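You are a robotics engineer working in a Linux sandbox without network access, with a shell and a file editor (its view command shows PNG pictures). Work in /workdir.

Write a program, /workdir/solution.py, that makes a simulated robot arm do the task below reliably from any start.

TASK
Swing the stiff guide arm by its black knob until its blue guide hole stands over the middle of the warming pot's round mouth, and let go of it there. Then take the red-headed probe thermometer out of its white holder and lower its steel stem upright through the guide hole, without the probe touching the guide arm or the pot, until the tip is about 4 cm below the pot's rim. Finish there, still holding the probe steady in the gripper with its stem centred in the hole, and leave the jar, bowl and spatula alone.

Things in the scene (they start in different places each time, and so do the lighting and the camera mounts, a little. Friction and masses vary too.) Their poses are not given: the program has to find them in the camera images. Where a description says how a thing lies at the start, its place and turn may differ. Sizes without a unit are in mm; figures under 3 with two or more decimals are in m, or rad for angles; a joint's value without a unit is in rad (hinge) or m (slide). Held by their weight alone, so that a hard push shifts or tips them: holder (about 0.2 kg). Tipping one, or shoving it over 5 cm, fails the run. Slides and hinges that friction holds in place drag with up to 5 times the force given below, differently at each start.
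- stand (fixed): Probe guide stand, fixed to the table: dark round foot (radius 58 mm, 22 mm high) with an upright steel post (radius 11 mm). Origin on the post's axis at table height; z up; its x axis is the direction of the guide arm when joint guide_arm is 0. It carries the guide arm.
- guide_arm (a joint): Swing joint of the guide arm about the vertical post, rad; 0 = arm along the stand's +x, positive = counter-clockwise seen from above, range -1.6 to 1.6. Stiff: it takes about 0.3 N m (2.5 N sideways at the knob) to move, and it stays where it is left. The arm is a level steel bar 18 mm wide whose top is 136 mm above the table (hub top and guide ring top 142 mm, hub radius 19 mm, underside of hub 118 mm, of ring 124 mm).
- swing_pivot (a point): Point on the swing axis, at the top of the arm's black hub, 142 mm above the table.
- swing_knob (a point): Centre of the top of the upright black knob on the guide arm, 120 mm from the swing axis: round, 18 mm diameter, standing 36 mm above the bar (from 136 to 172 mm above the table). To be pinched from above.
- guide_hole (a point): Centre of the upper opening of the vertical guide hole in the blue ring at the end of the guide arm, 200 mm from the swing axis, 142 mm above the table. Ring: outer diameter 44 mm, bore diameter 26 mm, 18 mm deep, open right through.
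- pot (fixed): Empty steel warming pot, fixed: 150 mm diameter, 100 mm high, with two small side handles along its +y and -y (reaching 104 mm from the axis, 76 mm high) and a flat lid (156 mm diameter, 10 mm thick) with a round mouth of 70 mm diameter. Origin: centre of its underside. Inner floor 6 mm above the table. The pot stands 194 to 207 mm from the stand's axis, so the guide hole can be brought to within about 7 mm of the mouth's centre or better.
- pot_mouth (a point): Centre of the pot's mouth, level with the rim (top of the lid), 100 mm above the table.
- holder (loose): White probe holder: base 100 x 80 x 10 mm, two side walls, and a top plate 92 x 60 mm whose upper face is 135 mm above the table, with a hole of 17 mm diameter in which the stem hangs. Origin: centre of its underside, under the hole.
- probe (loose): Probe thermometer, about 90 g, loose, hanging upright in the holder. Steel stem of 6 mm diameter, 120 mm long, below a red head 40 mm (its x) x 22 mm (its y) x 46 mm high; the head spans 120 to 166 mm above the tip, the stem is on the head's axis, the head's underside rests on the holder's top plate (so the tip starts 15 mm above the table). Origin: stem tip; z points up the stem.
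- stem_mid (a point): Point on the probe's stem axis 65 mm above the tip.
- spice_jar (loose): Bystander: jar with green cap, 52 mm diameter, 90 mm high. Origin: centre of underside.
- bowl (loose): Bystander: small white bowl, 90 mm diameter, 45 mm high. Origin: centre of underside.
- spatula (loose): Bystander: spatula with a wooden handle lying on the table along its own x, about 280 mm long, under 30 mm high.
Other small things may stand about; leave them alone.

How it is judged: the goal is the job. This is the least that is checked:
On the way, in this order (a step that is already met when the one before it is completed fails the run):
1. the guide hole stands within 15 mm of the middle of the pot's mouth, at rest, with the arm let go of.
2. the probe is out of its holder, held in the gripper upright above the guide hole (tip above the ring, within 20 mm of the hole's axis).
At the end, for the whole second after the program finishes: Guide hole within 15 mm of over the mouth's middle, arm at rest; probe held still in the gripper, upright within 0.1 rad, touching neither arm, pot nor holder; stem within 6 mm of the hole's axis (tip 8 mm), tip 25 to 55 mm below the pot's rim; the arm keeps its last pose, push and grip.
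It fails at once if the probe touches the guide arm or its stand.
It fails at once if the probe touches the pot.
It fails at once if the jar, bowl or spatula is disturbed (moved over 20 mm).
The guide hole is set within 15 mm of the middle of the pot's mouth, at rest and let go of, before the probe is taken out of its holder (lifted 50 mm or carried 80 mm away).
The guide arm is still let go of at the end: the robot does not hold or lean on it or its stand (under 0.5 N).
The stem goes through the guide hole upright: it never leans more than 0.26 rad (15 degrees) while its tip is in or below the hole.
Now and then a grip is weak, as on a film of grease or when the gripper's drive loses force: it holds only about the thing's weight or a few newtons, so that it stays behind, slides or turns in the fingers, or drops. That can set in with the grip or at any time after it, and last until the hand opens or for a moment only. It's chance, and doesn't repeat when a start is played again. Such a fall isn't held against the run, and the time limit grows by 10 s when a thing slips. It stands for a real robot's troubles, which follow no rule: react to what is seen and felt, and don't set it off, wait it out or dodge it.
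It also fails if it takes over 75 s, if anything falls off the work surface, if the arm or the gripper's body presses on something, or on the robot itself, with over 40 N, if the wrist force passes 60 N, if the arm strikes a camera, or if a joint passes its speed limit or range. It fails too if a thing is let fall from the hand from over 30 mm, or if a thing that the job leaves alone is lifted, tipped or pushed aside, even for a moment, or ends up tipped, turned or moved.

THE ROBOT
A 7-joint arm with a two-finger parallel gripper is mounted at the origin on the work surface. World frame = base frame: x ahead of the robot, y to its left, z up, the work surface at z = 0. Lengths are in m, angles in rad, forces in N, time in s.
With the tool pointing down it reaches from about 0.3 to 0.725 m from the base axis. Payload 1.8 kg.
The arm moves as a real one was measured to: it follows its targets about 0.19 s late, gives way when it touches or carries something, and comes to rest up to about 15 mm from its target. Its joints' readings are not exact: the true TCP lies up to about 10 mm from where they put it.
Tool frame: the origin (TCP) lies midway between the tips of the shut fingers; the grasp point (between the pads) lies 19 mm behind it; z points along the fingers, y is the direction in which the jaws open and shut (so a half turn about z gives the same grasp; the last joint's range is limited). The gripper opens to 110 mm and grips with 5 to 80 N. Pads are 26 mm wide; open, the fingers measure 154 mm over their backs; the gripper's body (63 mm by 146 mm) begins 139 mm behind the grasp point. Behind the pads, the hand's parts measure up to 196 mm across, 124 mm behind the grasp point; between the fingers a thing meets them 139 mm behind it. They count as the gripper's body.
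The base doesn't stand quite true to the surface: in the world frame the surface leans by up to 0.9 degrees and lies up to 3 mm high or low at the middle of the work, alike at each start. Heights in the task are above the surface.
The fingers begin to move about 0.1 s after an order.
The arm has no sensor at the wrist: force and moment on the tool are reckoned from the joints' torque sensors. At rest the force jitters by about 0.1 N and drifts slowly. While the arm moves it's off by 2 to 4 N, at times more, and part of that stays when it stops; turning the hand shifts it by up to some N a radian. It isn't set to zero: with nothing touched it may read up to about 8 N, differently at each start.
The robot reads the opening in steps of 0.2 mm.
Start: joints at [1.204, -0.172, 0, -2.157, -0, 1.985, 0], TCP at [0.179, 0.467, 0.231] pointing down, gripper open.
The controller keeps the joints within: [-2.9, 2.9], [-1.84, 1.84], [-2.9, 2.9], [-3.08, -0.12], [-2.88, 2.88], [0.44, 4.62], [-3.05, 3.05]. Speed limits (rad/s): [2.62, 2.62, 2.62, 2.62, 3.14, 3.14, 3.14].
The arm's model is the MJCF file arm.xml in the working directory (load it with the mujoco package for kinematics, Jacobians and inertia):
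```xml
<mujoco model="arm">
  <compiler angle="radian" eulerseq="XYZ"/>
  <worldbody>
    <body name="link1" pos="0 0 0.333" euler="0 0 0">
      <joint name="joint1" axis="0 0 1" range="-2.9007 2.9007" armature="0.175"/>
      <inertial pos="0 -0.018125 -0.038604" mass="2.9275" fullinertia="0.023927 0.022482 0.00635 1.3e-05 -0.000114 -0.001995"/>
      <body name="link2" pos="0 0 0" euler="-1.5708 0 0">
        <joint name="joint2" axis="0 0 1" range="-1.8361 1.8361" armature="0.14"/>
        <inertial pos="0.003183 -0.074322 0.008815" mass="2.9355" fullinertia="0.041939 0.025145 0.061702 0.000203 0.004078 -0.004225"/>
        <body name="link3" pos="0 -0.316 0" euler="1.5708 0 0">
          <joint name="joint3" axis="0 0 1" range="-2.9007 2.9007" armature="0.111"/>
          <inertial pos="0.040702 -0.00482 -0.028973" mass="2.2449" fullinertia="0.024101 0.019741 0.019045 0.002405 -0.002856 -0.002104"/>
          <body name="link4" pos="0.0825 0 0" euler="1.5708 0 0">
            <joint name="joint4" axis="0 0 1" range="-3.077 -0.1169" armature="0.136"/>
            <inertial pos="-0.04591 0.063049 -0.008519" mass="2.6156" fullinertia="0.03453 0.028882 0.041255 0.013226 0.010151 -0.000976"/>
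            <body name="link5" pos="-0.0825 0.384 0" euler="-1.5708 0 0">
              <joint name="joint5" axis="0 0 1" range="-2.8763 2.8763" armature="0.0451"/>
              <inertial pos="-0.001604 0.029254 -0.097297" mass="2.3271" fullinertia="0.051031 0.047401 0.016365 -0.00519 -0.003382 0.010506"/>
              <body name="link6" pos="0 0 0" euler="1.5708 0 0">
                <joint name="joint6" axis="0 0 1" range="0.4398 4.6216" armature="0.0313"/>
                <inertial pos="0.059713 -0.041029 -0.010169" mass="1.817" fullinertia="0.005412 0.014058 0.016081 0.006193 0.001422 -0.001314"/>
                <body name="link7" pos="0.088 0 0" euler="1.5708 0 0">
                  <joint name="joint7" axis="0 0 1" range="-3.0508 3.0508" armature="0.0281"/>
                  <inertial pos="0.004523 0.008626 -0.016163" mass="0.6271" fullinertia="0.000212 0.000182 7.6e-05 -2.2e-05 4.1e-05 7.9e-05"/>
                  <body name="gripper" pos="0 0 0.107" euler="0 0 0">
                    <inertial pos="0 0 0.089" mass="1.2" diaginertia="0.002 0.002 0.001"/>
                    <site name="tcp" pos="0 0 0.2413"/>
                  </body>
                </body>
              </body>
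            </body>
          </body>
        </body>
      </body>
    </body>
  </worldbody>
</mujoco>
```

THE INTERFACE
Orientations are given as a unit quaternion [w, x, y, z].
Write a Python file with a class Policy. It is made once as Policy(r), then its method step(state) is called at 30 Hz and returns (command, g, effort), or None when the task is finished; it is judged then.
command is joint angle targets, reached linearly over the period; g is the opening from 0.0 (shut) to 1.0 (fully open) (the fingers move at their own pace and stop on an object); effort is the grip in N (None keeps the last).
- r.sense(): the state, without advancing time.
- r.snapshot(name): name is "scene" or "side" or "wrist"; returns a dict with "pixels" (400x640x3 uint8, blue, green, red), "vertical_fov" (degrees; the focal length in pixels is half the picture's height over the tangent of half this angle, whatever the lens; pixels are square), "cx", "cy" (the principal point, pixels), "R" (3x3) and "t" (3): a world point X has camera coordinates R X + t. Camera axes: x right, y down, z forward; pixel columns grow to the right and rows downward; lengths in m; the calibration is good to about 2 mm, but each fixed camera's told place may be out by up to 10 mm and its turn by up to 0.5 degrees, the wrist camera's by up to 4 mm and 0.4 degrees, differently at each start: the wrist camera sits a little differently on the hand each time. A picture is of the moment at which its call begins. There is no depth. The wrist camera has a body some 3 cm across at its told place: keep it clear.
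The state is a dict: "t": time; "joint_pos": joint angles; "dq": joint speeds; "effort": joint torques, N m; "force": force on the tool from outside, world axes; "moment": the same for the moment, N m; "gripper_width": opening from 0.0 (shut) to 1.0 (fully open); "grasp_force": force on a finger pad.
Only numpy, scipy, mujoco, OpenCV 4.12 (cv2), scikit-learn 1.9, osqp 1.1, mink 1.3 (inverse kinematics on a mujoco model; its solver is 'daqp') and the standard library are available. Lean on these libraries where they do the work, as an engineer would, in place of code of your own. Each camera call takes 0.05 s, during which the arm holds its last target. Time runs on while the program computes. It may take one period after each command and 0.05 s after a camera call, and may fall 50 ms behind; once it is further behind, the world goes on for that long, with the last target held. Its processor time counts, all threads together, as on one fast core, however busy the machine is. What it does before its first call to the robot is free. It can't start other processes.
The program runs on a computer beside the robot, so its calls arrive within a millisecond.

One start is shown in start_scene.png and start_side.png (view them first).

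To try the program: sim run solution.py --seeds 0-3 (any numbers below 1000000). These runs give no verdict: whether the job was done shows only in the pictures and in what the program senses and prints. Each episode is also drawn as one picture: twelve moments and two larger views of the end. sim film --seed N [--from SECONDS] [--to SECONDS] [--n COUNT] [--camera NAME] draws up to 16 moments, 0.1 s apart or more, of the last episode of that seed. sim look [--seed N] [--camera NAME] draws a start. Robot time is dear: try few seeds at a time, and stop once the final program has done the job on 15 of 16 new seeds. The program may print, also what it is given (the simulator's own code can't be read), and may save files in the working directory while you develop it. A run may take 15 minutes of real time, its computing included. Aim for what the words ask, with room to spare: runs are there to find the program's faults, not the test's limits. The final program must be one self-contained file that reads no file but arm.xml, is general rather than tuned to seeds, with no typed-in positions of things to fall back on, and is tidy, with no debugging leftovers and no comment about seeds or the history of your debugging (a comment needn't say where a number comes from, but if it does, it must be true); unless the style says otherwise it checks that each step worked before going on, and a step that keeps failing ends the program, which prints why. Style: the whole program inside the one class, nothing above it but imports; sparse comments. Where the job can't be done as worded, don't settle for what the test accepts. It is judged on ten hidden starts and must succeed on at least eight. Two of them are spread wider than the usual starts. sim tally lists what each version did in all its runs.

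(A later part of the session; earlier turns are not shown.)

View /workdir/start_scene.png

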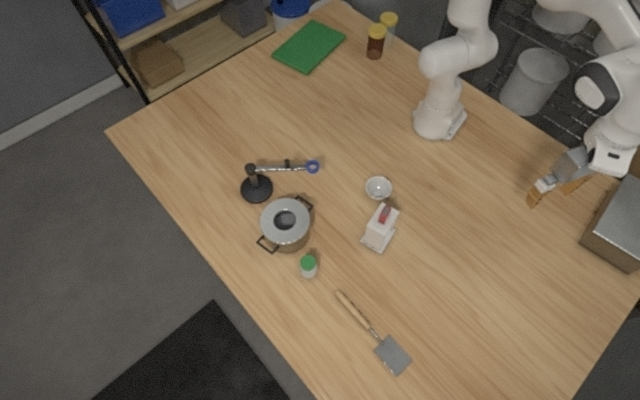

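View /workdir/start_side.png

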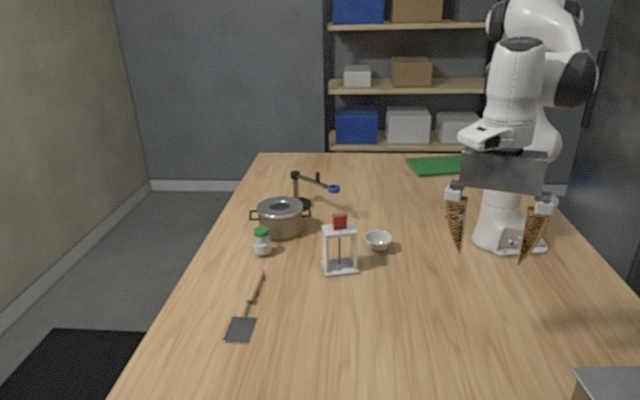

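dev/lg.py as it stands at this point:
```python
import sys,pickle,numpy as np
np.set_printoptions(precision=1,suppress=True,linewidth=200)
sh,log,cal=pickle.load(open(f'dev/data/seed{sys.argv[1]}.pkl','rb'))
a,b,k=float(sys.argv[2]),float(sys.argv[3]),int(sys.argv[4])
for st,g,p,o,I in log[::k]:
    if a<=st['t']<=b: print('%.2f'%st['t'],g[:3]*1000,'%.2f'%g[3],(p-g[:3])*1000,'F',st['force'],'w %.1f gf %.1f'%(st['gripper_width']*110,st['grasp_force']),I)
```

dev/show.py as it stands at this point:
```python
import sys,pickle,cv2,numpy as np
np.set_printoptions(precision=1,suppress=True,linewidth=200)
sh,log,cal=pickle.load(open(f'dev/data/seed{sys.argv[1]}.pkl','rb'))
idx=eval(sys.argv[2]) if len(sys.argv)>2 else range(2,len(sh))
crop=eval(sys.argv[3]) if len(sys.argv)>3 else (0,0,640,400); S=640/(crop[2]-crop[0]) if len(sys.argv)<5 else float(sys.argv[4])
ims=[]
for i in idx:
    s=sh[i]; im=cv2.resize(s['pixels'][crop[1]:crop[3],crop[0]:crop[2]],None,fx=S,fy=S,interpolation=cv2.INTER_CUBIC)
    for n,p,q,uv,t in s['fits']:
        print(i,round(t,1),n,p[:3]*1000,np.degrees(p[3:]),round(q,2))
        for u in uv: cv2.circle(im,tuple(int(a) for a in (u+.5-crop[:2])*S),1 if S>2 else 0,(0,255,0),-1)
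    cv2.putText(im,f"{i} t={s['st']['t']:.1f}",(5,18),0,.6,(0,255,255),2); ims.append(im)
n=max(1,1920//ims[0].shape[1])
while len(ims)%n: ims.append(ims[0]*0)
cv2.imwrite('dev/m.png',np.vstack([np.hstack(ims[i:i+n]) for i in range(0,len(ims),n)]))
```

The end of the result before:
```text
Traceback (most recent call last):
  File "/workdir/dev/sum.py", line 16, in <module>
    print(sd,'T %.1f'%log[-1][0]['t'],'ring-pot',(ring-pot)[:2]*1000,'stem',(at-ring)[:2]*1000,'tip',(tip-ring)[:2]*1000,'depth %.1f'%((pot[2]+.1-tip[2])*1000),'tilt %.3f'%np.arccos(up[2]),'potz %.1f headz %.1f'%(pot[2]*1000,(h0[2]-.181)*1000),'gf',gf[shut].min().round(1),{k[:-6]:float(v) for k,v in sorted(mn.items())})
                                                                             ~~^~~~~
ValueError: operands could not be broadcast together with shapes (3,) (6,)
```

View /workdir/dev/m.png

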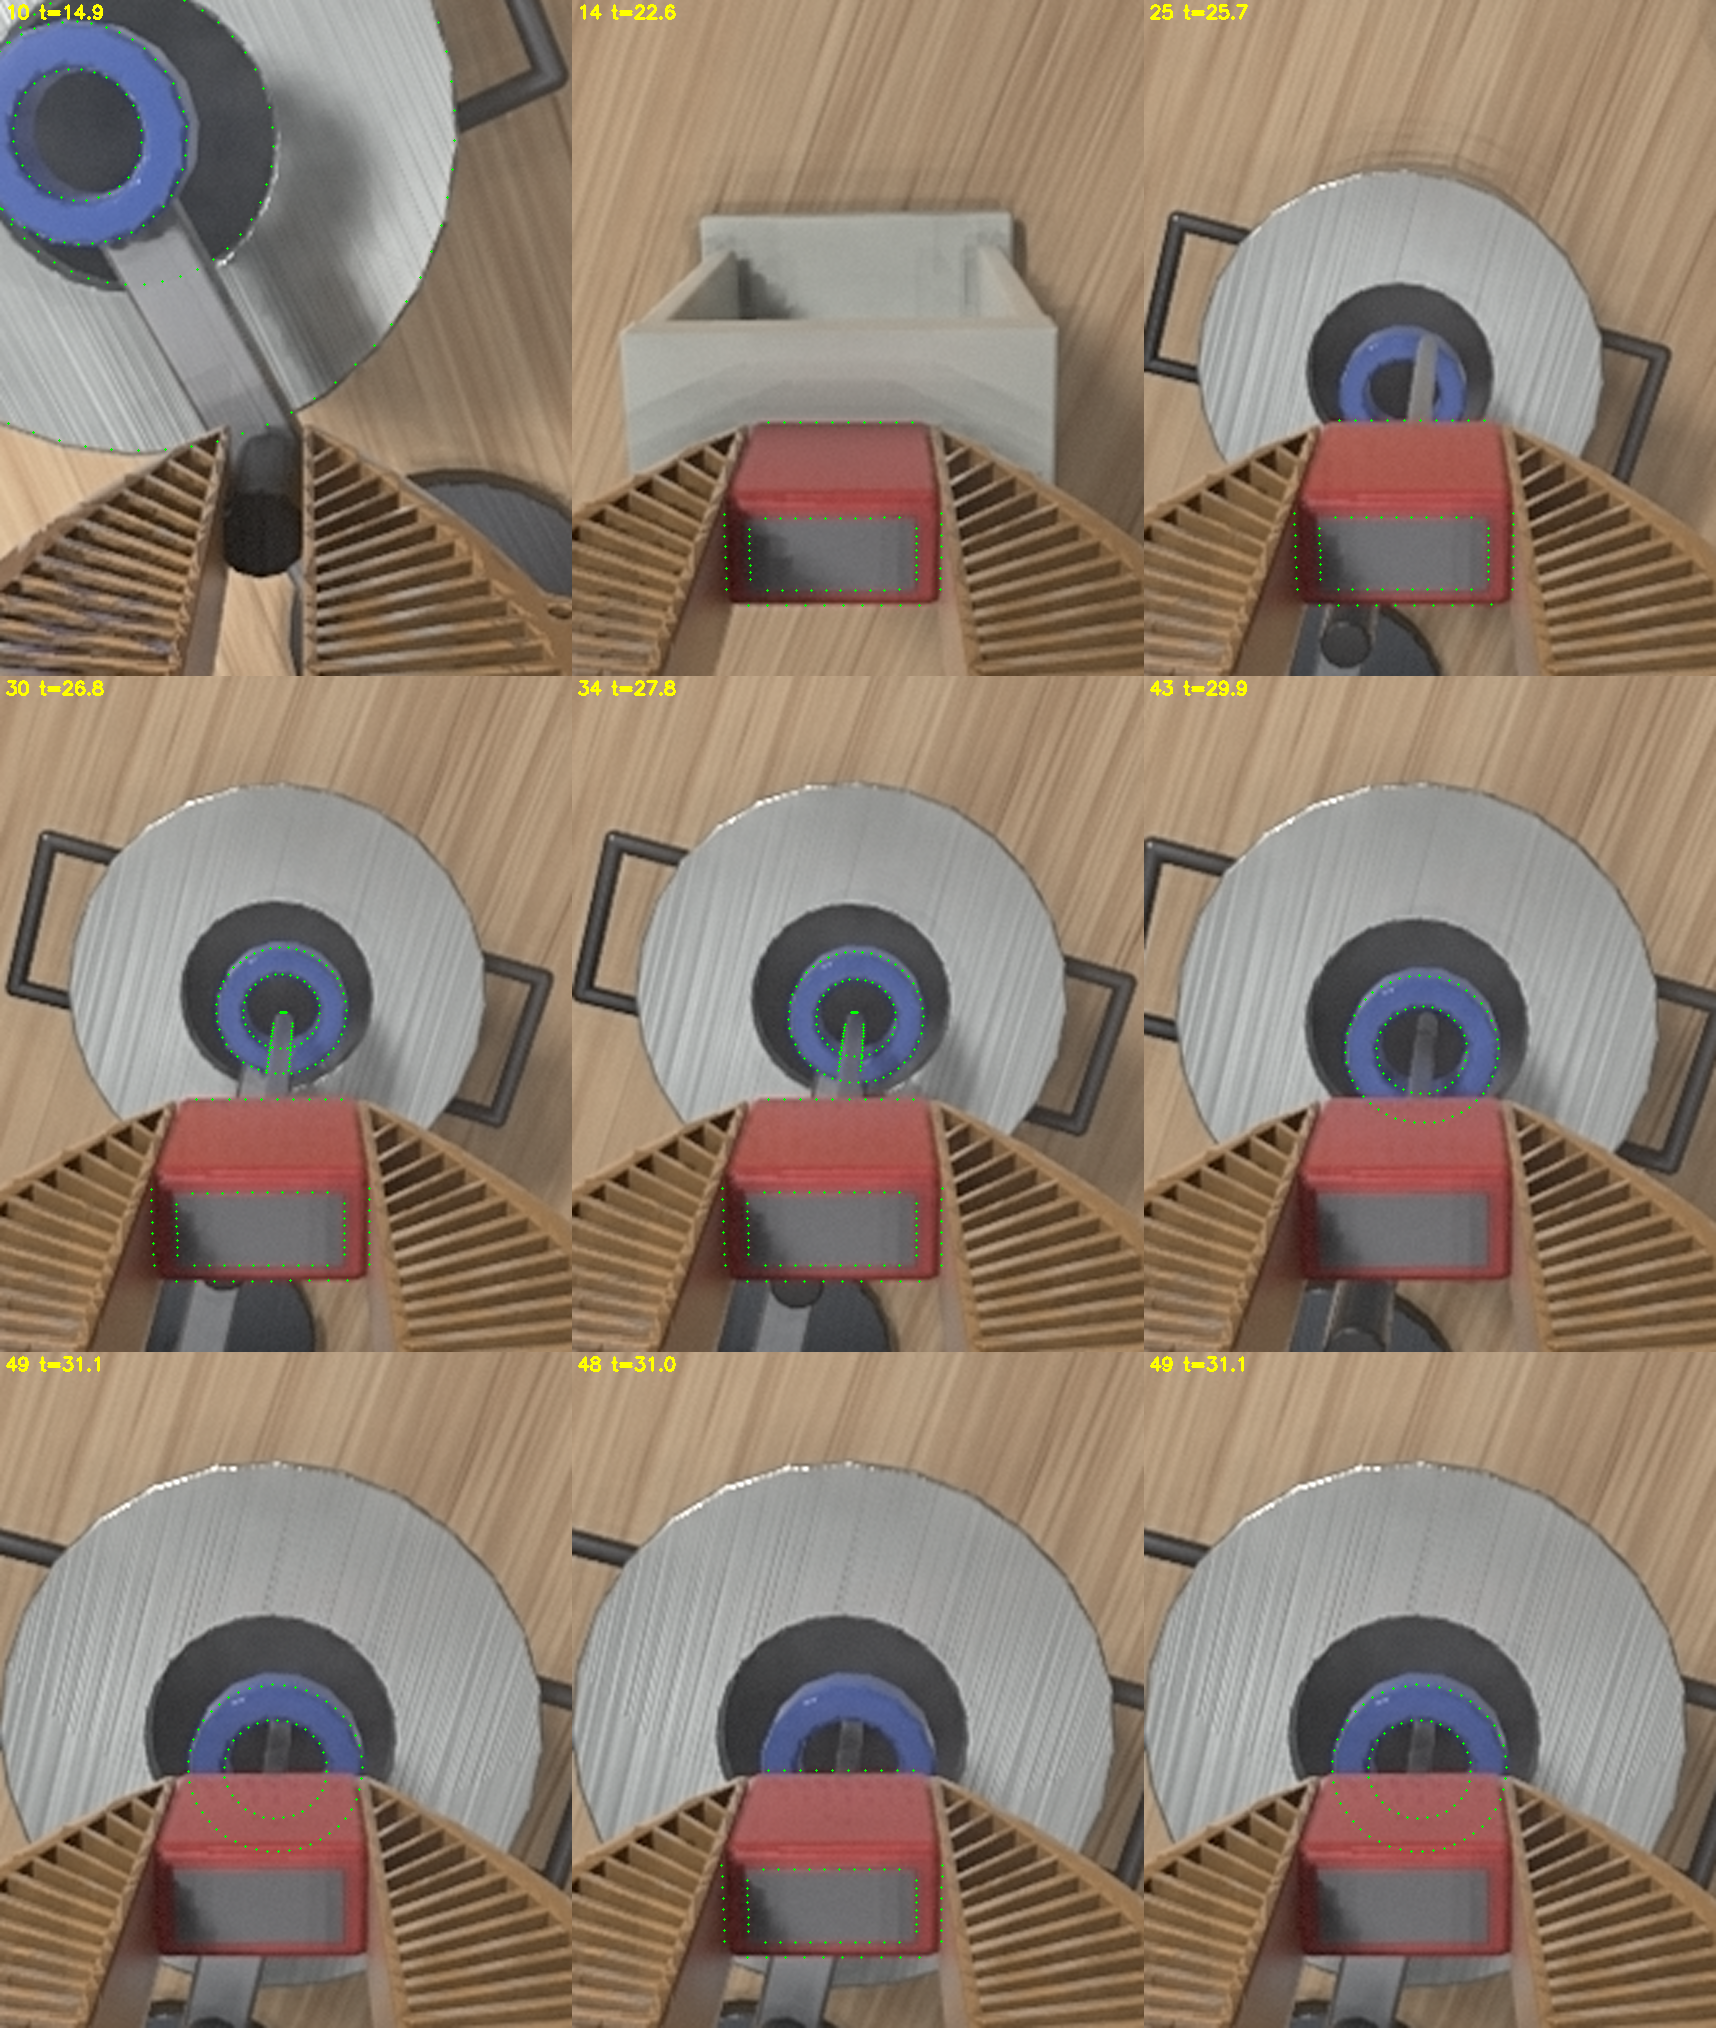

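```bash
cd /workdir; sed -i 's/(at-ring)/(at-ring[:3])/; s/(tip-ring)/(tip-ring[:3])/' dev/sum.py; python dev/sum.py 'range(8)'
```

View /workdir/dev/m.png

```text
0 T 31.1 ring-pot [-0.5 -3.6] stem [-1.4 -0.6] tip [-0.7 -0.3] depth 42.4 tilt 0.009 potz 3.1 headz -0.2 gf 30.0 {'guide': 0.65, 'head': 0.67, 'pot': 0.65, 'probe': 0.88, 'ring': 0.8}
1 T 31.3 ring-pot [1.3 3.2] stem [-0.3  0.5] tip [ 0.4 -0.1] depth 39.9 tilt 0.011 potz -2.9 headz -1.0 gf 30.0 {'guide': 0.72, 'head': 0.9, 'pot': 0.51, 'probe': 0.96, 'ring': 0.82}
2 T 29.5 ring-pot [0.  0.7] stem [0.6 1.1] tip [1.  0.8] depth 38.0 tilt 0.006 potz -2.9 headz -1.1 gf 30.0 {'guide': 0.72, 'head': 0.85, 'pot': 0.63, 'probe': 0.99, 'ring': 0.76}
3 T 30.8 ring-pot [0.4 5.9] stem [0. 0.] tip [ 0.  -0.9] depth 39.8 tilt 0.011 potz 0.4 headz -0.7 gf 12.9 {'guide': 0.7, 'head': 0.72, 'pot': 0.64, 'probe': 0.92, 'ring': 0.71}
4 T 31.9 ring-pot [1.5 1.6] stem [0.3 0.5] tip [0.9 0.4] depth 39.1 tilt 0.008 potz -2.4 headz -4.0 gf 30.0 {'guide': 0.68, 'head': 0.91, 'pot': 0.64, 'probe': 0.96, 'ring': 0.88}
5 T 31.7 ring-pot [0.1 5.9] stem [-0.2  0.9] tip [0.3 0.4] depth 39.1 tilt 0.009 potz -3.4 headz -5.8 gf 30.0 {'guide': 0.69, 'head': 0.86, 'pot': 0.64, 'probe': 0.95, 'ring': 0.71}
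6 T 30.4 ring-pot [1.2 0.2] stem [-0.2  1. ] tip [1.2 0.2] depth 37.3 tilt 0.021 potz 2.2 headz 0.2 gf 30.0 {'guide': 0.78, 'head': 0.71, 'pot': 0.67, 'probe': 0.95, 'ring': 0.8}
7 T 29.1 ring-pot [0.7 0.9] stem [ 0.3 -0.7] tip [ 0.8 -1.1] depth 40.3 tilt 0.009 potz 0.4 headz -0.7 gf 30.0 {'guide': 0.67, 'head': 0.76, 'pot': 0.61, 'probe': 0.92, 'ring': 0.7}
```

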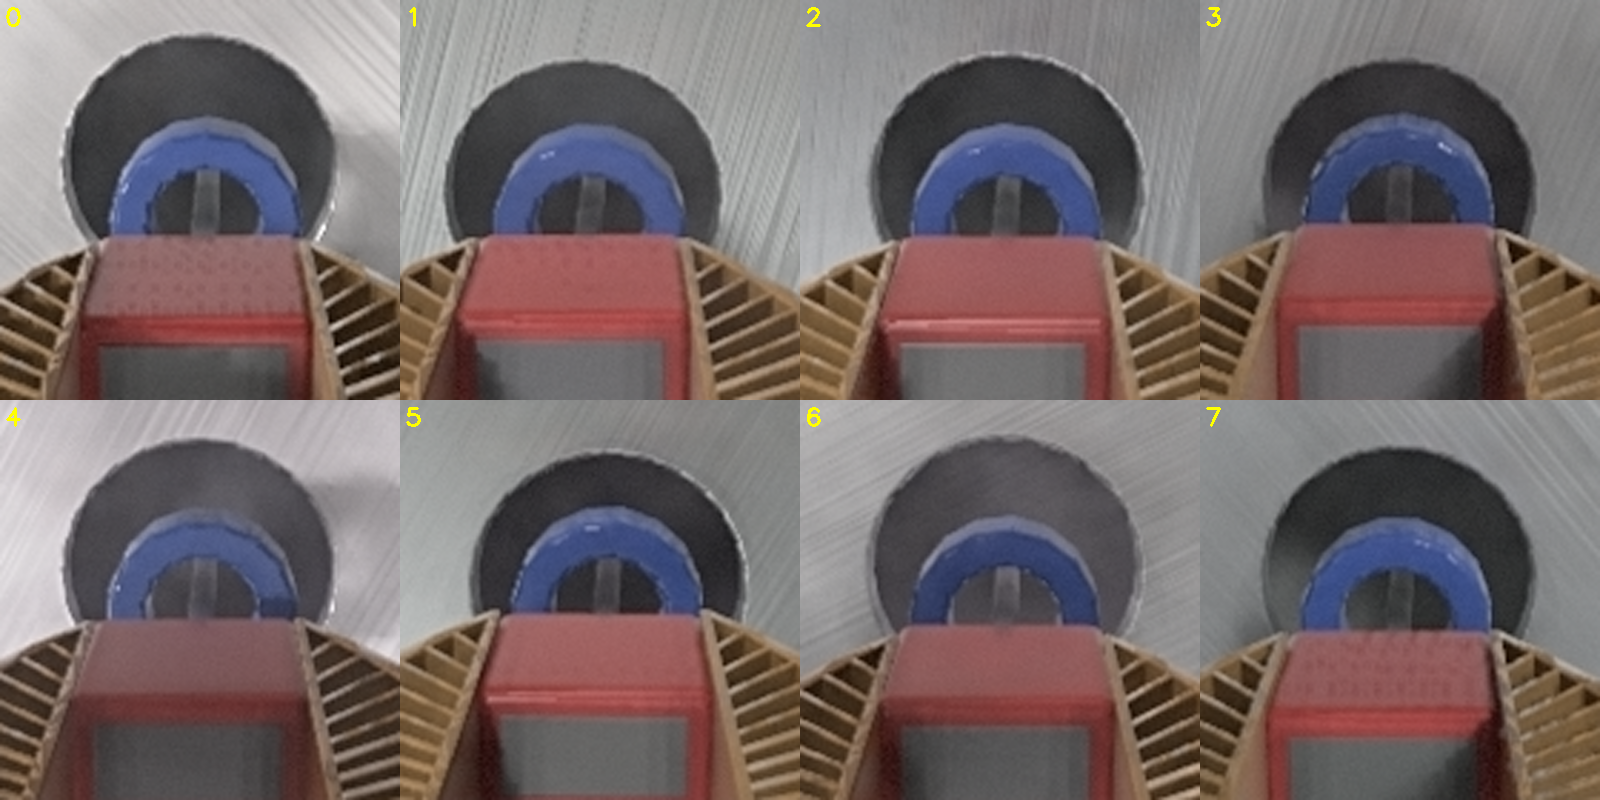

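```bash
cd /workdir; python dev/lg.py 3 10 31 6 | cut -c1-125
```

```text
10.17 [ 526.7 -147.3  205.4] 2.33 [0.6 0.8 1. ] F [-1.1  1.1  0.4] w 60.1 gf 0.0 [-0.1 -0.7 -0.4 -0.5  0.  -0.1  0. ]
10.42 [ 526.5 -146.5  205.4] 2.33 [ 0.8 -0.1  1. ] F [-1.5  1.   0. ] w 60.1 gf 0.0 [-0.2 -0.6 -0.5 -0.6  0.  -0.1  0. ]
10.62 [ 526.4 -146.3  204.8] 2.33 [-1.1  0.2  0.1] F [-1.5  1.2 -0.3] w 60.1 gf 0.0 [-0.3 -0.6 -0.5 -0.6  0.  -0.1  0. ]
10.82 [ 526.4 -146.3  194. ] 2.33 [-0.1 -0.1  7.8] F [-1.2  0.9  1.6] w 60.1 gf 0.0 [-0.3 -0.6 -0.5 -0.6  0.1 -0.   0. ]
11.02 [ 526.4 -146.3  172. ] 2.33 [-0.3 -0.  11.3] F [-0.   0.4  0.7] w 60.1 gf 0.0 [-0.3 -0.6 -0.5 -0.6  0.1 -0.   0. ]
11.22 [ 526.4 -146.3  152.5] 2.33 [-0.3 -0.   6.6] F [-0.9 -0.7  0.5] w 60.1 gf 0.0 [-0.3 -0.7 -0.5 -0.5  0.1 -0.   0. ]
11.42 [ 526.4 -146.3  146.4] 2.33 [ 0.1 -0.1  0.6] F [-1.6  0.3 -0.9] w 60.1 gf 0.0 [-0.3 -0.8 -0.5 -0.5  0.1 -0.   0. ]
11.62 [ 526.4 -146.3  146.4] 2.33 [ 0.2 -0.1  0.2] F [-1.6  0.6 -0.5] w 60.1 gf 0.0 [-0.3 -0.8 -0.5 -0.5  0.1 -0.   0. ]
11.82 [ 526.4 -146.3  146.4] 2.33 [0.4 0.2 0.2] F [-0.3  0.4 -2.9] w 15.1 gf 30.0 [-0.3 -0.8 -0.5 -0.5  0.1 -0.   0. ]
12.02 [ 527.9 -144.9  146.4] 2.31 [-1.1 -1.2  0.2] F [-0.7  0.6 -1.6] w 15.1 gf 30.0 [-0.3 -0.8 -0.5 -0.5  0.1 -0.   0. ]
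12.22 [ 534.6 -138.9  146.4] 2.24 [-7.5 -6.9  0.2] F [-4.8 -2.9  0.1] w 15.1 gf 30.0 [-0.3 -0.8 -0.5 -0.5  0.1 -0.   0. ]
12.42 [ 546.8 -130.1  146.4] 2.11 [-12.7  -9.2   0.3] F [-5.3 -4.4  1.7] w 15.1 gf 30.0 [-0.3 -0.8 -0.5 -0.5  0.1 -0.   0. ]
12.62 [ 560.5 -122.7  146.4] 1.98 [-12.3  -6.    0.5] F [-4.3 -2.1 -0.2] w 15.1 gf 30.0 [-0.3 -0.8 -0.5 -0.5  0.1 -0.   0. ]
12.82 [ 575.  -117.1  146.4] 1.85 [-14.4  -4.7   0.7] F [-7.2 -0.2  2.6] w 15.1 gf 30.1 [-0.3 -0.8 -0.5 -0.5  0.1 -0.   0. ]
13.02 [ 589.7 -113.5  146.4] 1.72 [-14.4  -2.4   0.9] F [-5.6  0.3  1.1] w 15.1 gf 30.1 [-0.3 -0.8 -0.5 -0.5  0.1 -0.   0. ]
13.22 [ 600.4 -112.1  146.4] 1.63 [-11.7  -0.3   1.1] F [-4.8  0.6  2.1] w 15.1 gf 30.2 [-0.3 -0.8 -0.5 -0.5  0.1 -0.   0. ]
13.47 [ 609.2 -111.7  146.4] 1.56 [-10.7   0.8   1.3] F [-5.4  1.8  1.7] w 15.1 gf 30.2 [-0.3 -0.8 -0.5 -0.5  0.1 -0.   0. ]
13.72 [ 614.2 -111.7  146.4] 1.52 [-8.7  1.4  1.4] F [-4.5  2.5  1.8] w 15.1 gf 30.2 [-0.3 -0.8 -0.5 -0.5  0.1 -0.   0. ]
13.97 [ 617.1 -111.8  146.4] 1.50 [-8.1  1.7  1.5] F [-5.2  3.2  2.8] w 15.1 gf 30.2 [-0.3 -0.8 -0.5 -0.5  0.1 -0.   0. ]
14.17 [ 618.5 -111.9  146.4] 1.48 [-8.   1.8  1.5] F [-5.7  4.5  2.3] w 15.1 gf 30.2 [-0.3 -0.8 -0.5 -0.5  0.1 -0.   0. ]
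14.42 [ 620.3 -112.   146.4] 1.47 [-8.   1.9  1.5] F [-4.9  3.   2. ] w 15.1 gf 30.2 [-0.3 -0.8 -0.5 -0.5  0.1 -0.   0. ]
14.62 [ 613.5 -110.3  147.8] 1.47 [-0.   0.2  0.2] F [-2.7  2.6 -0.6] w 15.1 gf 30.2 [-0.3 -0.8 -0.5 -0.5  0.1 -0.   0. ]
14.82 [ 612.9 -110.2  147.9] 1.47 [ 0.8  0.2 -0.1] F [-3.4  2.4  1.3] w 15.1 gf 30.0 [-0.3 -0.8 -0.5 -0.5  0.1 -0.   0. ]
15.02 [ 612.9 -110.2  147.9] 1.47 [ 0.7  0.2 -0.1] F [-1.4  1.2 -0.4] w 19.9 gf 0.0 [-0.3 -0.8 -0.5 -0.5  0.1 -0.   0. ]
15.22 [ 612.9 -110.2  147.9] 1.47 [ 0.7  0.1 -0.1] F [-1.7  1.  -0.4] w 58.9 gf 0.0 [-0.3 -0.8 -0.5 -0.5  0.1 -0.   0. ]
15.42 [ 612.9 -110.2  148.6] 1.47 [ 0.7  0.1 -0.7] F [-1.5  1.  -0.2] w 60.1 gf 0.0 [-0.3 -0.8 -0.5 -0.4  0.1 -0.1  0. ]
15.62 [ 612.9 -110.2  172.4] 1.47 [ -1.3   0.5 -18.4] F [-0.   1.7 -1.2] w 60.1 gf 0.0 [-0.4 -0.8 -0.5 -0.3  0.1 -0.1  0. ]
15.82 [ 612.9 -110.2  212.6] 1.47 [  1.2   0.  -18.1] F [ 1.4 -1.1  1.8] w 60.1 gf 0.0 [-0.4 -0.9 -0.6 -0.2  0.1 -0.1  0.1]
16.02 [ 612.9 -110.2  225.4] 1.47 [0.4 0.2 2.7] F [ 0.1 -0.5  1.6] w 60.1 gf 0.0 [-0.5 -0.6 -0.6 -0.5  0.1 -0.1  0.1]
16.22 [ 612.9 -110.2  225.4] 1.47 [-1.1  0.4  0.2] F [-0.  -0.4  0.5] w 60.1 gf 0.0 [-0.5 -0.4 -0.6 -0.7  0.1 -0.1  0.1]
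16.42 [ 612.9 -110.2  225.4] 1.47 [-1.3  0.5 -0.4] F [-0.  -0.5  1.6] w 60.1 gf 0.0 [-0.6 -0.4 -0.6 -0.7  0.1 -0.   0.1]
16.62 [ 612.9 -110.2  225.4] 1.47 [-1.3  0.4 -0.4] F [-0.3 -0.3  1.2] w 60.1 gf 0.0 [-0.6 -0.5 -0.6 -0.6  0.1  0.   0.1]
16.82 [ 612.9 -110.2  225.4] 1.47 [-1.3  0.3 -0.4] F [-0.8 -0.4  0.7] w 60.1 gf 0.0 [-0.6 -0.6 -0.7 -0.6  0.1  0.1  0.2]
17.07 [ 612.2 -108.3  225.6] 1.48 [-0.7 -1.6 -0.7] F [-0.8 -0.2  1. ] w 60.1 gf 0.0 [-0.7 -0.7 -0.7 -0.5  0.1  0.2  0.2]
17.27 [604.8 -86.4 228.4] 1.52 [  7.7 -18.2  -2.4] F [ 1.5 -1.8  0.3] w 74.7 gf 0.0 [-0.5 -0.7 -0.5 -0.6  0.1  0.2  0.2]
17.47 [586.8 -33.3 235.3] 1.61 [ 11.3 -32.2  -4.4] F [ 1.2 -2.  -1.1] w 74.9 gf 0.0 [-0.2 -0.8 -0.3 -0.6  0.1  0.1  0.2]
17.67 [560.8  43.4 245.2] 1.74 [ 14.4 -38.6  -4.4] F [ 0.9 -1.1  0.4] w 74.9 gf 0.0 [-0.3 -0.7 -0.3 -0.6  0.1  0.1  0.1]
17.87 [533.  125.3 255.7] 1.88 [ 14.1 -40.   -5.2] F [-0.2  1.2 -0.5] w 74.9 gf 0.0 [-0.4 -0.7 -0.4 -0.6  0.1 -0.   0.1]
18.07 [510.3 192.1 264.4] 1.99 [ 11.2 -30.8  -5.2] F [-0.   0.1 -0.9] w 74.9 gf 0.0 [-0.4 -0.7 -0.3 -0.6  0.1 -0.   0.1]
18.27 [497.6 229.6 269.2] 2.06 [  5.5 -14.6  -2.1] F [0.4 1.4 0.7] w 74.9 gf 0.0 [-0.3 -0.8 -0.3 -0.5  0.1 -0.1  0.1]
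18.47 [494.5 238.7 270.4] 2.08 [ 1.6 -2.5  0.1] F [ 0.3 -0.5 -0.8] w 74.9 gf 0.0 [-0.3 -0.7 -0.3 -0.5  0.1 -0.1  0.1]
18.67 [494.5 238.7 270.4] 2.08 [ 1.1 -1.5 -0.1] F [ 0.9 -1.1 -1. ] w 74.9 gf 0.0 [-0.1 -0.8 -0.1 -0.5  0.2 -0.1  0.1]
18.87 [494.5 238.7 270.4] 2.08 [ 1.1 -1.5 -0.1] F [ 0.8 -1.2 -0.8] w 74.9 gf 0.0 [ 0.  -0.8  0.  -0.5  0.2 -0.1  0.1]
19.07 [494.5 238.7 270.4] 2.08 [ 1.1 -1.5 -0.1] F [ 0.9 -1.3 -1.1] w 74.9 gf 0.0 [ 0.2 -0.8  0.2 -0.5  0.2 -0.1  0.1]
19.27 [494.5 238.7 270.4] 2.08 [ 1.1 -1.4 -0.1] F [ 0.6 -1.4 -0.6] w 74.9 gf 0.0 [ 0.4 -0.8  0.3 -0.5  0.2 -0.1  0.1]
19.57 [492.8 240.  266.5] 2.05 [ 2.5 -2.2  3.7] F [ 0.7 -1.5 -0.6] w 74.9 gf 0.0 [ 0.5 -0.8  0.4 -0.5  0.2 -0.2  0.1]
19.77 [479.4 249.8 236.6] 1.86 [ 8.6 -6.5 20.3] F [ 1.6 -0.7  2.2] w 74.9 gf 0.0 [ 0.6 -0.7  0.5 -0.7  0.2 -0.1  0.1]
19.97 [465.5 260.  205.4] 1.66 [ 4.1 -3.  10.7] F [-0.1  2.2 -0.5] w 74.9 gf 0.0 [ 0.5 -0.7  0.4 -0.6  0.2 -0.2  0.1]
20.17 [463.4 261.6 200.6] 1.63 [-1.7  0.3 -2.2] F [-0.4 -0.4 -0.6] w 74.9 gf 0.0 [ 0.4 -0.8  0.4 -0.4  0.2 -0.2  0. ]
20.37 [463.4 261.6 200.6] 1.63 [0.7 0.9 0.3] F [-1.8 -0.4 -0.3] w 74.9 gf 0.0 [ 0.4 -0.8  0.4 -0.3  0.2 -0.2 -0. ]
20.62 [463.4 261.5 200.6] 1.63 [0.7 1.  0.3] F [-1.4 -0.3 -0.8] w 74.9 gf 0.0 [ 0.3 -0.8  0.4 -0.3  0.2 -0.3 -0.1]
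20.82 [463.4 261.5 196.2] 1.63 [0.6 0.9 4.5] F [-1.7 -0.3 -0.1] w 74.9 gf 0.0 [ 0.3 -0.7  0.4 -0.4  0.2 -0.3 -0.1]
21.02 [463.4 261.5 177.8] 1.63 [-1.  -0.  12.3] F [0.3 1.4 1.1] w 74.9 gf 0.0 [ 0.2 -0.6  0.4 -0.4  0.1 -0.3 -0.1]
21.22 [463.4 261.5 155.6] 1.63 [-0.1  0.5  9.7] F [-0.6  0.3  1.3] w 74.9 gf 0.0 [ 0.2 -0.6  0.4 -0.5  0.1 -0.3 -0.1]
21.42 [463.4 261.5 144.8] 1.63 [-0.5  0.3  2. ] F [ 1.8 -1.  -0.1] w 74.9 gf 0.0 [ 0.1 -0.7  0.4 -0.4  0.1 -0.3 -0.1]
21.62 [463.4 261.5 144.3] 1.63 [0.1 0.6 0.4] F [ 0.6 -0.9  0.7] w 74.9 gf 0.0 [ 0.1 -0.8  0.4 -0.4  0.1 -0.3 -0.1]
21.82 [463.4 261.5 144.3] 1.63 [0.1 0.6 0.4] F [ 0.9 -0.5  0.9] w 74.9 gf 0.0 [ 0.  -0.7  0.4 -0.5  0.1 -0.3 -0.2]
22.02 [463.4 261.5 144.3] 1.63 [0.2 0.6 0.5] F [ 1.1 -0.3  1.4] w 37.9 gf 40.0 [-0.  -0.7  0.4 -0.5  0.1 -0.3 -0.2]
22.27 [463.4 261.5 144.9] 1.63 [ 0.2  0.6 -0.1] F [ 1.2 -0.2  1.3] w 37.9 gf 40.0 [-0.1 -0.7  0.4 -0.6  0.1 -0.3 -0.2]
22.52 [463.4 261.5 155.1] 1.63 [-1.  -0.2 -8.2] F [ 0.8 -0.5 -1.5] w 37.9 gf 40.0 [-0.2 -0.8  0.4 -0.5  0.1 -0.2 -0.2]
22.77 [463.4 261.5 181.5] 1.63 [ -0.6  -0.1 -13.8] F [ 1.5  0.8 -1.7] w 37.9 gf 40.0 [-0.2 -1.   0.4 -0.3  0.1 -0.2 -0.2]
23.02 [463.4 261.5 219. ] 1.63 [ -0.3   0.  -15.7] F [ 2.1 -0.1 -2.2] w 37.9 gf 40.0 [-0.2 -1.   0.4 -0.3  0.1 -0.2 -0.2]
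23.27 [463.4 261.5 256.3] 1.63 [ -0.3  -0.1 -15.3] F [ 1.3  1.1 -1.6] w 37.9 gf 40.0 [-0.3 -1.1  0.4 -0.2  0.1 -0.2 -0.3]
23.52 [463.4 261.5 282.2] 1.63 [-0.   0.  -8.5] F [ 0.   1.  -1.9] w 37.9 gf 40.0 [-0.3 -1.1  0.5 -0.1  0.1 -0.2 -0.3]
23.77 [463.4 261.5 291.8] 1.63 [-0.3 -0.2 -2. ] F [-0.4  1.2 -0.8] w 37.9 gf 40.0 [-0.3 -1.1  0.5 -0.1  0.1 -0.2 -0.3]
24.02 [463.7 260.8 292.3] 1.63 [-0.7  0.5 -0.6] F [-0.6  1.3 -0.6] w 37.5 gf 40.0 [-0.3 -1.2  0.5 -0.1  0.1 -0.1 -0.3]
24.27 [475.3 238.5 292.3] 1.63 [-6.9 13.1 -0.4] F [-1.5  2.9 -0.6] w 37.5 gf 40.0 [-0.3 -1.2  0.5 -0.   0.1 -0.1 -0.2]
24.47 [507.8 176.1 292.3] 1.63 [-22.3  42.7  -0.2] F [-0.3  1.5 -1.6] w 37.5 gf 40.0 [-0.4 -1.2  0.4  0.   0.1 -0.1 -0.2]
24.72 [543.2 108.2 292.3] 1.63 [-18.7  36.2  -0.6] F [-1.2  1.3 -1.6] w 37.5 gf 40.0 [-0.5 -1.2  0.3  0.1  0.1 -0.1 -0.2]
24.97 [584.8  28.3 292.3] 1.63 [-14.9  30.5  -0.9] F [ 0.9  1.5 -0.8] w 37.5 gf 40.0 [-0.5 -1.3  0.2  0.1  0.1 -0.2 -0.1]
25.22 [609.3 -18.7 292.3] 1.63 [-6.1 13.4 -0.1] F [ 1.5 -0.4 -1.4] w 37.5 gf 40.0 [-0.4 -1.5  0.1  0.1  0.1 -0.2 -0.1]
25.47 [614.3 -28.3 292.3] 1.63 [-0.6  0.2  0.4] F [ 0.6  0.3 -0.8] w 37.5 gf 40.0 [-0.3 -1.5  0.   0.   0.1 -0.1 -0.1]
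25.67 [614.3 -28.3 292.6] 1.63 [-0.4  0.   0.2] F [-0.   0.6 -1.4] w 37.5 gf 40.0 [-0.2 -1.5 -0.  -0.   0.1 -0.1 -0. ]
25.92 [614.3 -28.3 292.6] 1.63 [-0.4  0.   0.2] F [ 0.1  0.5 -0.8] w 37.5 gf 40.0 [-0.2 -1.4 -0.1 -0.   0.1 -0.1  0. ]
26.22 [614.8 -28.6 280.4] 1.63 [-0.5  0.3 10.3] F [-0.2  1.   1.3] w 37.5 gf 40.0 [-0.1 -1.3 -0.2 -0.2  0.1 -0.1  0. ]
26.47 [614.8 -28.6 280. ] 1.63 [-0.2  0.2 -2.8] F [0.6 0.7 0.3] w 37.5 gf 40.0 [-0.1 -1.3 -0.3 -0.1  0.1 -0.1  0.1]
26.72 [614.8 -28.6 280. ] 1.63 [ 0.1 -0.1 -2.2] F [ 0.7  0.5 -0.5] w 37.5 gf 40.0 [ 0.  -1.5 -0.4  0.1  0.1 -0.1  0.1]
26.97 [614.8 -28.6 280. ] 1.63 [ 0.5 -0.2 -1.7] F [ 0.8  0.4 -0.6] w 37.5 gf 40.0 [ 0.1 -1.7 -0.4  0.3  0.1 -0.2  0.1]
27.27 [614.8 -28.6 279.9] 1.63 [ 0.7 -0.4 -1.3] F [ 0.6 -0.1 -0.7] w 37.5 gf 40.0 [ 0.2 -1.9 -0.5  0.5  0.1 -0.2  0.2]
27.52 [614.7 -28.7 273.5] 1.63 [ 0.7 -0.4  5.1] F [ 0.3 -0.  -0.9] w 37.5 gf 40.0 [ 0.3 -1.9 -0.5  0.5  0.1 -0.3  0.2]
27.77 [614.6 -29.  256.2] 1.63 [-1.3 -0.2 10.1] F [-0.1 -1.1 -0.6] w 37.5 gf 40.0 [ 0.4 -1.7 -0.6  0.3  0.1 -0.2  0.2]
28.02 [614.5 -29.3 238.8] 1.63 [-0.7 -0.2  5.5] F [ 0.1 -1.1 -0.6] w 37.5 gf 40.0 [ 0.4 -1.6 -0.6  0.2  0.1 -0.2  0.2]
28.27 [614.5 -29.4 232.2] 1.63 [-0.4 -0.3  2. ] F [-0.1 -0.4 -0.7] w 37.5 gf 40.0 [ 0.5 -1.6 -0.6  0.3  0.2 -0.2  0.3]
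28.52 [614.5 -29.4 232.1] 1.63 [-0.3 -0.3  1.4] F [ 0.5 -0.4 -0.5] w 37.5 gf 40.0 [ 0.6 -1.5 -0.6  0.2  0.2 -0.1  0.3]
28.77 [614.5 -29.4 232.1] 1.63 [-0.3 -0.1  1.4] F [ 0.6 -0.2 -0.6] w 37.5 gf 40.0 [ 0.6 -1.3 -0.6  0.   0.2 -0.1  0.3]
29.02 [614.5 -29.4 232.1] 1.63 [-0.3 -0.2  1.4] F [ 0.8 -0.2 -0.7] w 37.5 gf 40.0 [ 0.7 -1.2 -0.6 -0.1  0.2 -0.1  0.3]
29.27 [614.5 -29.4 232. ] 1.63 [-0.3 -0.1  1.4] F [ 0.6 -0.2 -0.6] w 37.5 gf 40.0 [ 0.7 -1.  -0.6 -0.2  0.2 -0.1  0.3]
29.57 [614.5 -29.4 225.8] 1.63 [-0.4 -0.2  5.3] F [1.2 0.3 0.6] w 37.5 gf 40.0 [ 0.7 -0.9 -0.6 -0.3  0.2 -0.1  0.3]
29.82 [614.6 -29.4 207.9] 1.63 [-0.5 -0.2  6.3] F [-0.   1.   0.6] w 37.5 gf 40.0 [ 0.7 -0.9 -0.6 -0.2  0.2 -0.1  0.3]
30.07 [614.6 -29.4 193.3] 1.63 [ 0.2 -0.1  3.5] F [0.7 0.5 0.9] w 37.5 gf 40.0 [ 0.8 -1.1 -0.6 -0.1  0.2 -0.1  0.4]
30.32 [614.6 -29.4 191.1] 1.63 [-0.2 -0.1  0.1] F [ 0.7 -0.3  0.4] w 37.5 gf 40.0 [ 0.8 -1.1 -0.6 -0.1  0.2 -0.1  0.4]
30.52 [614.6 -29.4 191.1] 1.63 [-0.1  0.   0.1] F [ 0.6 -0.1  0.1] w 37.5 gf 40.0 [ 0.8 -1.1 -0.6 -0.1  0.2 -0.1  0.4]
```

```bash
cd /workdir; python dev/lg.py 3 23.6 24.2 1 | cut -c1-105; python dev/show.py 3 'range(12,30)' | cut -c1-90
```

```text
23.62 [463.4 261.5 289.8] 1.63 [-0.1 -0.  -7.5] F [ 1.4  0.5 -2.1] w 37.9 gf 40.0 [-0.3 -1.1  0.5 -0.1  0
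23.70 [463.4 261.5 290.7] 1.63 [-0.3 -0.2 -3.4] F [ 0.1  1.5 -1.1] w 37.9 gf 40.0 [-0.3 -1.1  0.5 -0.1  0
23.73 [463.4 261.5 291.4] 1.63 [-0.3 -0.2 -2.7] F [ 0.2  1.8 -0.6] w 37.9 gf 40.0 [-0.3 -1.1  0.5 -0.1  0
23.77 [463.4 261.5 291.8] 1.63 [-0.3 -0.2 -2. ] F [-0.4  1.2 -0.8] w 37.9 gf 40.0 [-0.3 -1.1  0.5 -0.1  0
23.80 [463.4 261.5 292.1] 1.63 [-0.3 -0.2 -1.4] F [-0.5  1.2 -0.5] w 37.9 gf 40.0 [-0.3 -1.1  0.5 -0.1  0
23.83 [463.4 261.5 292.2] 1.63 [-0.3 -0.1 -1. ] F [-0.3  1.5 -0.4] w 37.7 gf 40.2 [-0.3 -1.1  0.5 -0.1  0
23.87 [463.4 261.5 292.3] 1.63 [-0.3 -0.2 -0.8] F [-0.6  1.1 -0.5] w 39.0 gf 12.9 [-0.3 -1.1  0.5 -0.1  0
23.95 [463.4 261.5 292.3] 1.63 [-0.3 -0.1 -0.6] F [-0.7  1.3 -0.8] w 37.5 gf 40.0 [-0.3 -1.1  0.5 -0.1  0
23.98 [463.5 261.3 292.3] 1.63 [-0.4  0.  -0.6] F [-0.7  1.2 -0.7] w 37.5 gf 40.0 [-0.3 -1.1  0.5 -0.1  0
24.02 [463.7 260.8 292.3] 1.63 [-0.7  0.5 -0.6] F [-0.6  1.3 -0.6] w 37.5 gf 40.0 [-0.3 -1.2  0.5 -0.1  0
24.05 [464.2 259.9 292.3] 1.63 [-1.1  1.4 -0.6] F [-0.6  1.3 -0.7] w 37.5 gf 40.0 [-0.3 -1.2  0.5 -0.1  0
24.08 [464.9 258.5 292.3] 1.63 [-1.7  2.6 -0.6] F [-0.9  1.9 -0.7] w 37.5 gf 40.0 [-0.3 -1.2  0.5 -0.1  0
24.12 [466.  256.4 292.3] 1.63 [-2.5  4.1 -0.6] F [-1.   2.6 -1.2] w 37.5 gf 40.0 [-0.3 -1.2  0.5 -0.   0
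24.15 [467.4 253.8 292.3] 1.63 [-3.3  5.8 -0.6] F [-1.7  2.3 -1.3] w 37.5 gf 40.0 [-0.3 -1.2  0.5 -0.   0
24.18 [472.6 243.8 292.3] 1.63 [-7.7 14.2 -0.6] F [-2.5  2.7 -0.5] w 37.5 gf 40.0 [-0.3 -1.2  0.5 -0.   0
12 20.4 head_edges [463.4 261.5 180.3] [3.3 0.  0. ] 1.0
13 22.1 head_edges [464.6 260.9 178.4] [3.1 0.  0. ] 0.72
14 22.4 head_edges [463.6 259.7 175.9] [3.1 0.  0.2] 0.78
15 22.6 head_edges [462.2 258.6 183.2] [3.1 0.2 0.2] 0.8
16 22.9 head_edges [463.1 259.2 212.3] [3.1 0.  0.4] 0.74
17 23.1 head_edges [462.9 258.9 249.2] [3.2 0.  0.2] 0.82
18 23.4 head_edges [463.3 259.  286.1] [3.2 0.1 0.1] 0.8
19 23.6 head_edges [463.5 259.2 313.6] [3.2 0.  0.4] 0.82
20 23.9 head_edges [464.3 261.8 328.2] [ 3.2  0.  -0.6] 0.9
21 24.2 head_edges [466.  257.6 324.6] [ 3.6  0.  -0.1] 0.79
22 24.5 head_edges [486.5 218.3 324.8] [ 3.5 -0.  -0.5] 0.76
23 24.8 head_edges [531.9 133.1 326.3] [ 3.5  0.  -1.1] 0.91
24 25.0 head_edges [581.8  39.  325.3] [ 3.5  0.1 -0.6] 0.96
25 25.3 head_edges [610.8 -18.2 328.2] [ 3.4  0.  -0. ] 0.88
26 25.8 head_edges [615.  -27.5 328. ] [ 3.4  0.  -0.3] 0.95
27 25.9 probe_edges [614.8 -27.9 327. ] [ 3.6  0.3 -0.6] 0.97
27 25.9 ring_edges [615.2 -30.2   0.2] [88.7  0.   0. ] 0.85
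28 26.0 head_edges [614.9 -27.4 328.3] [ 3.6  0.3 -0.3] 0.98
29 26.3 head_edges [616.6 -27.6 317.2] [ 3.6  0.  -0.3] 0.91
```

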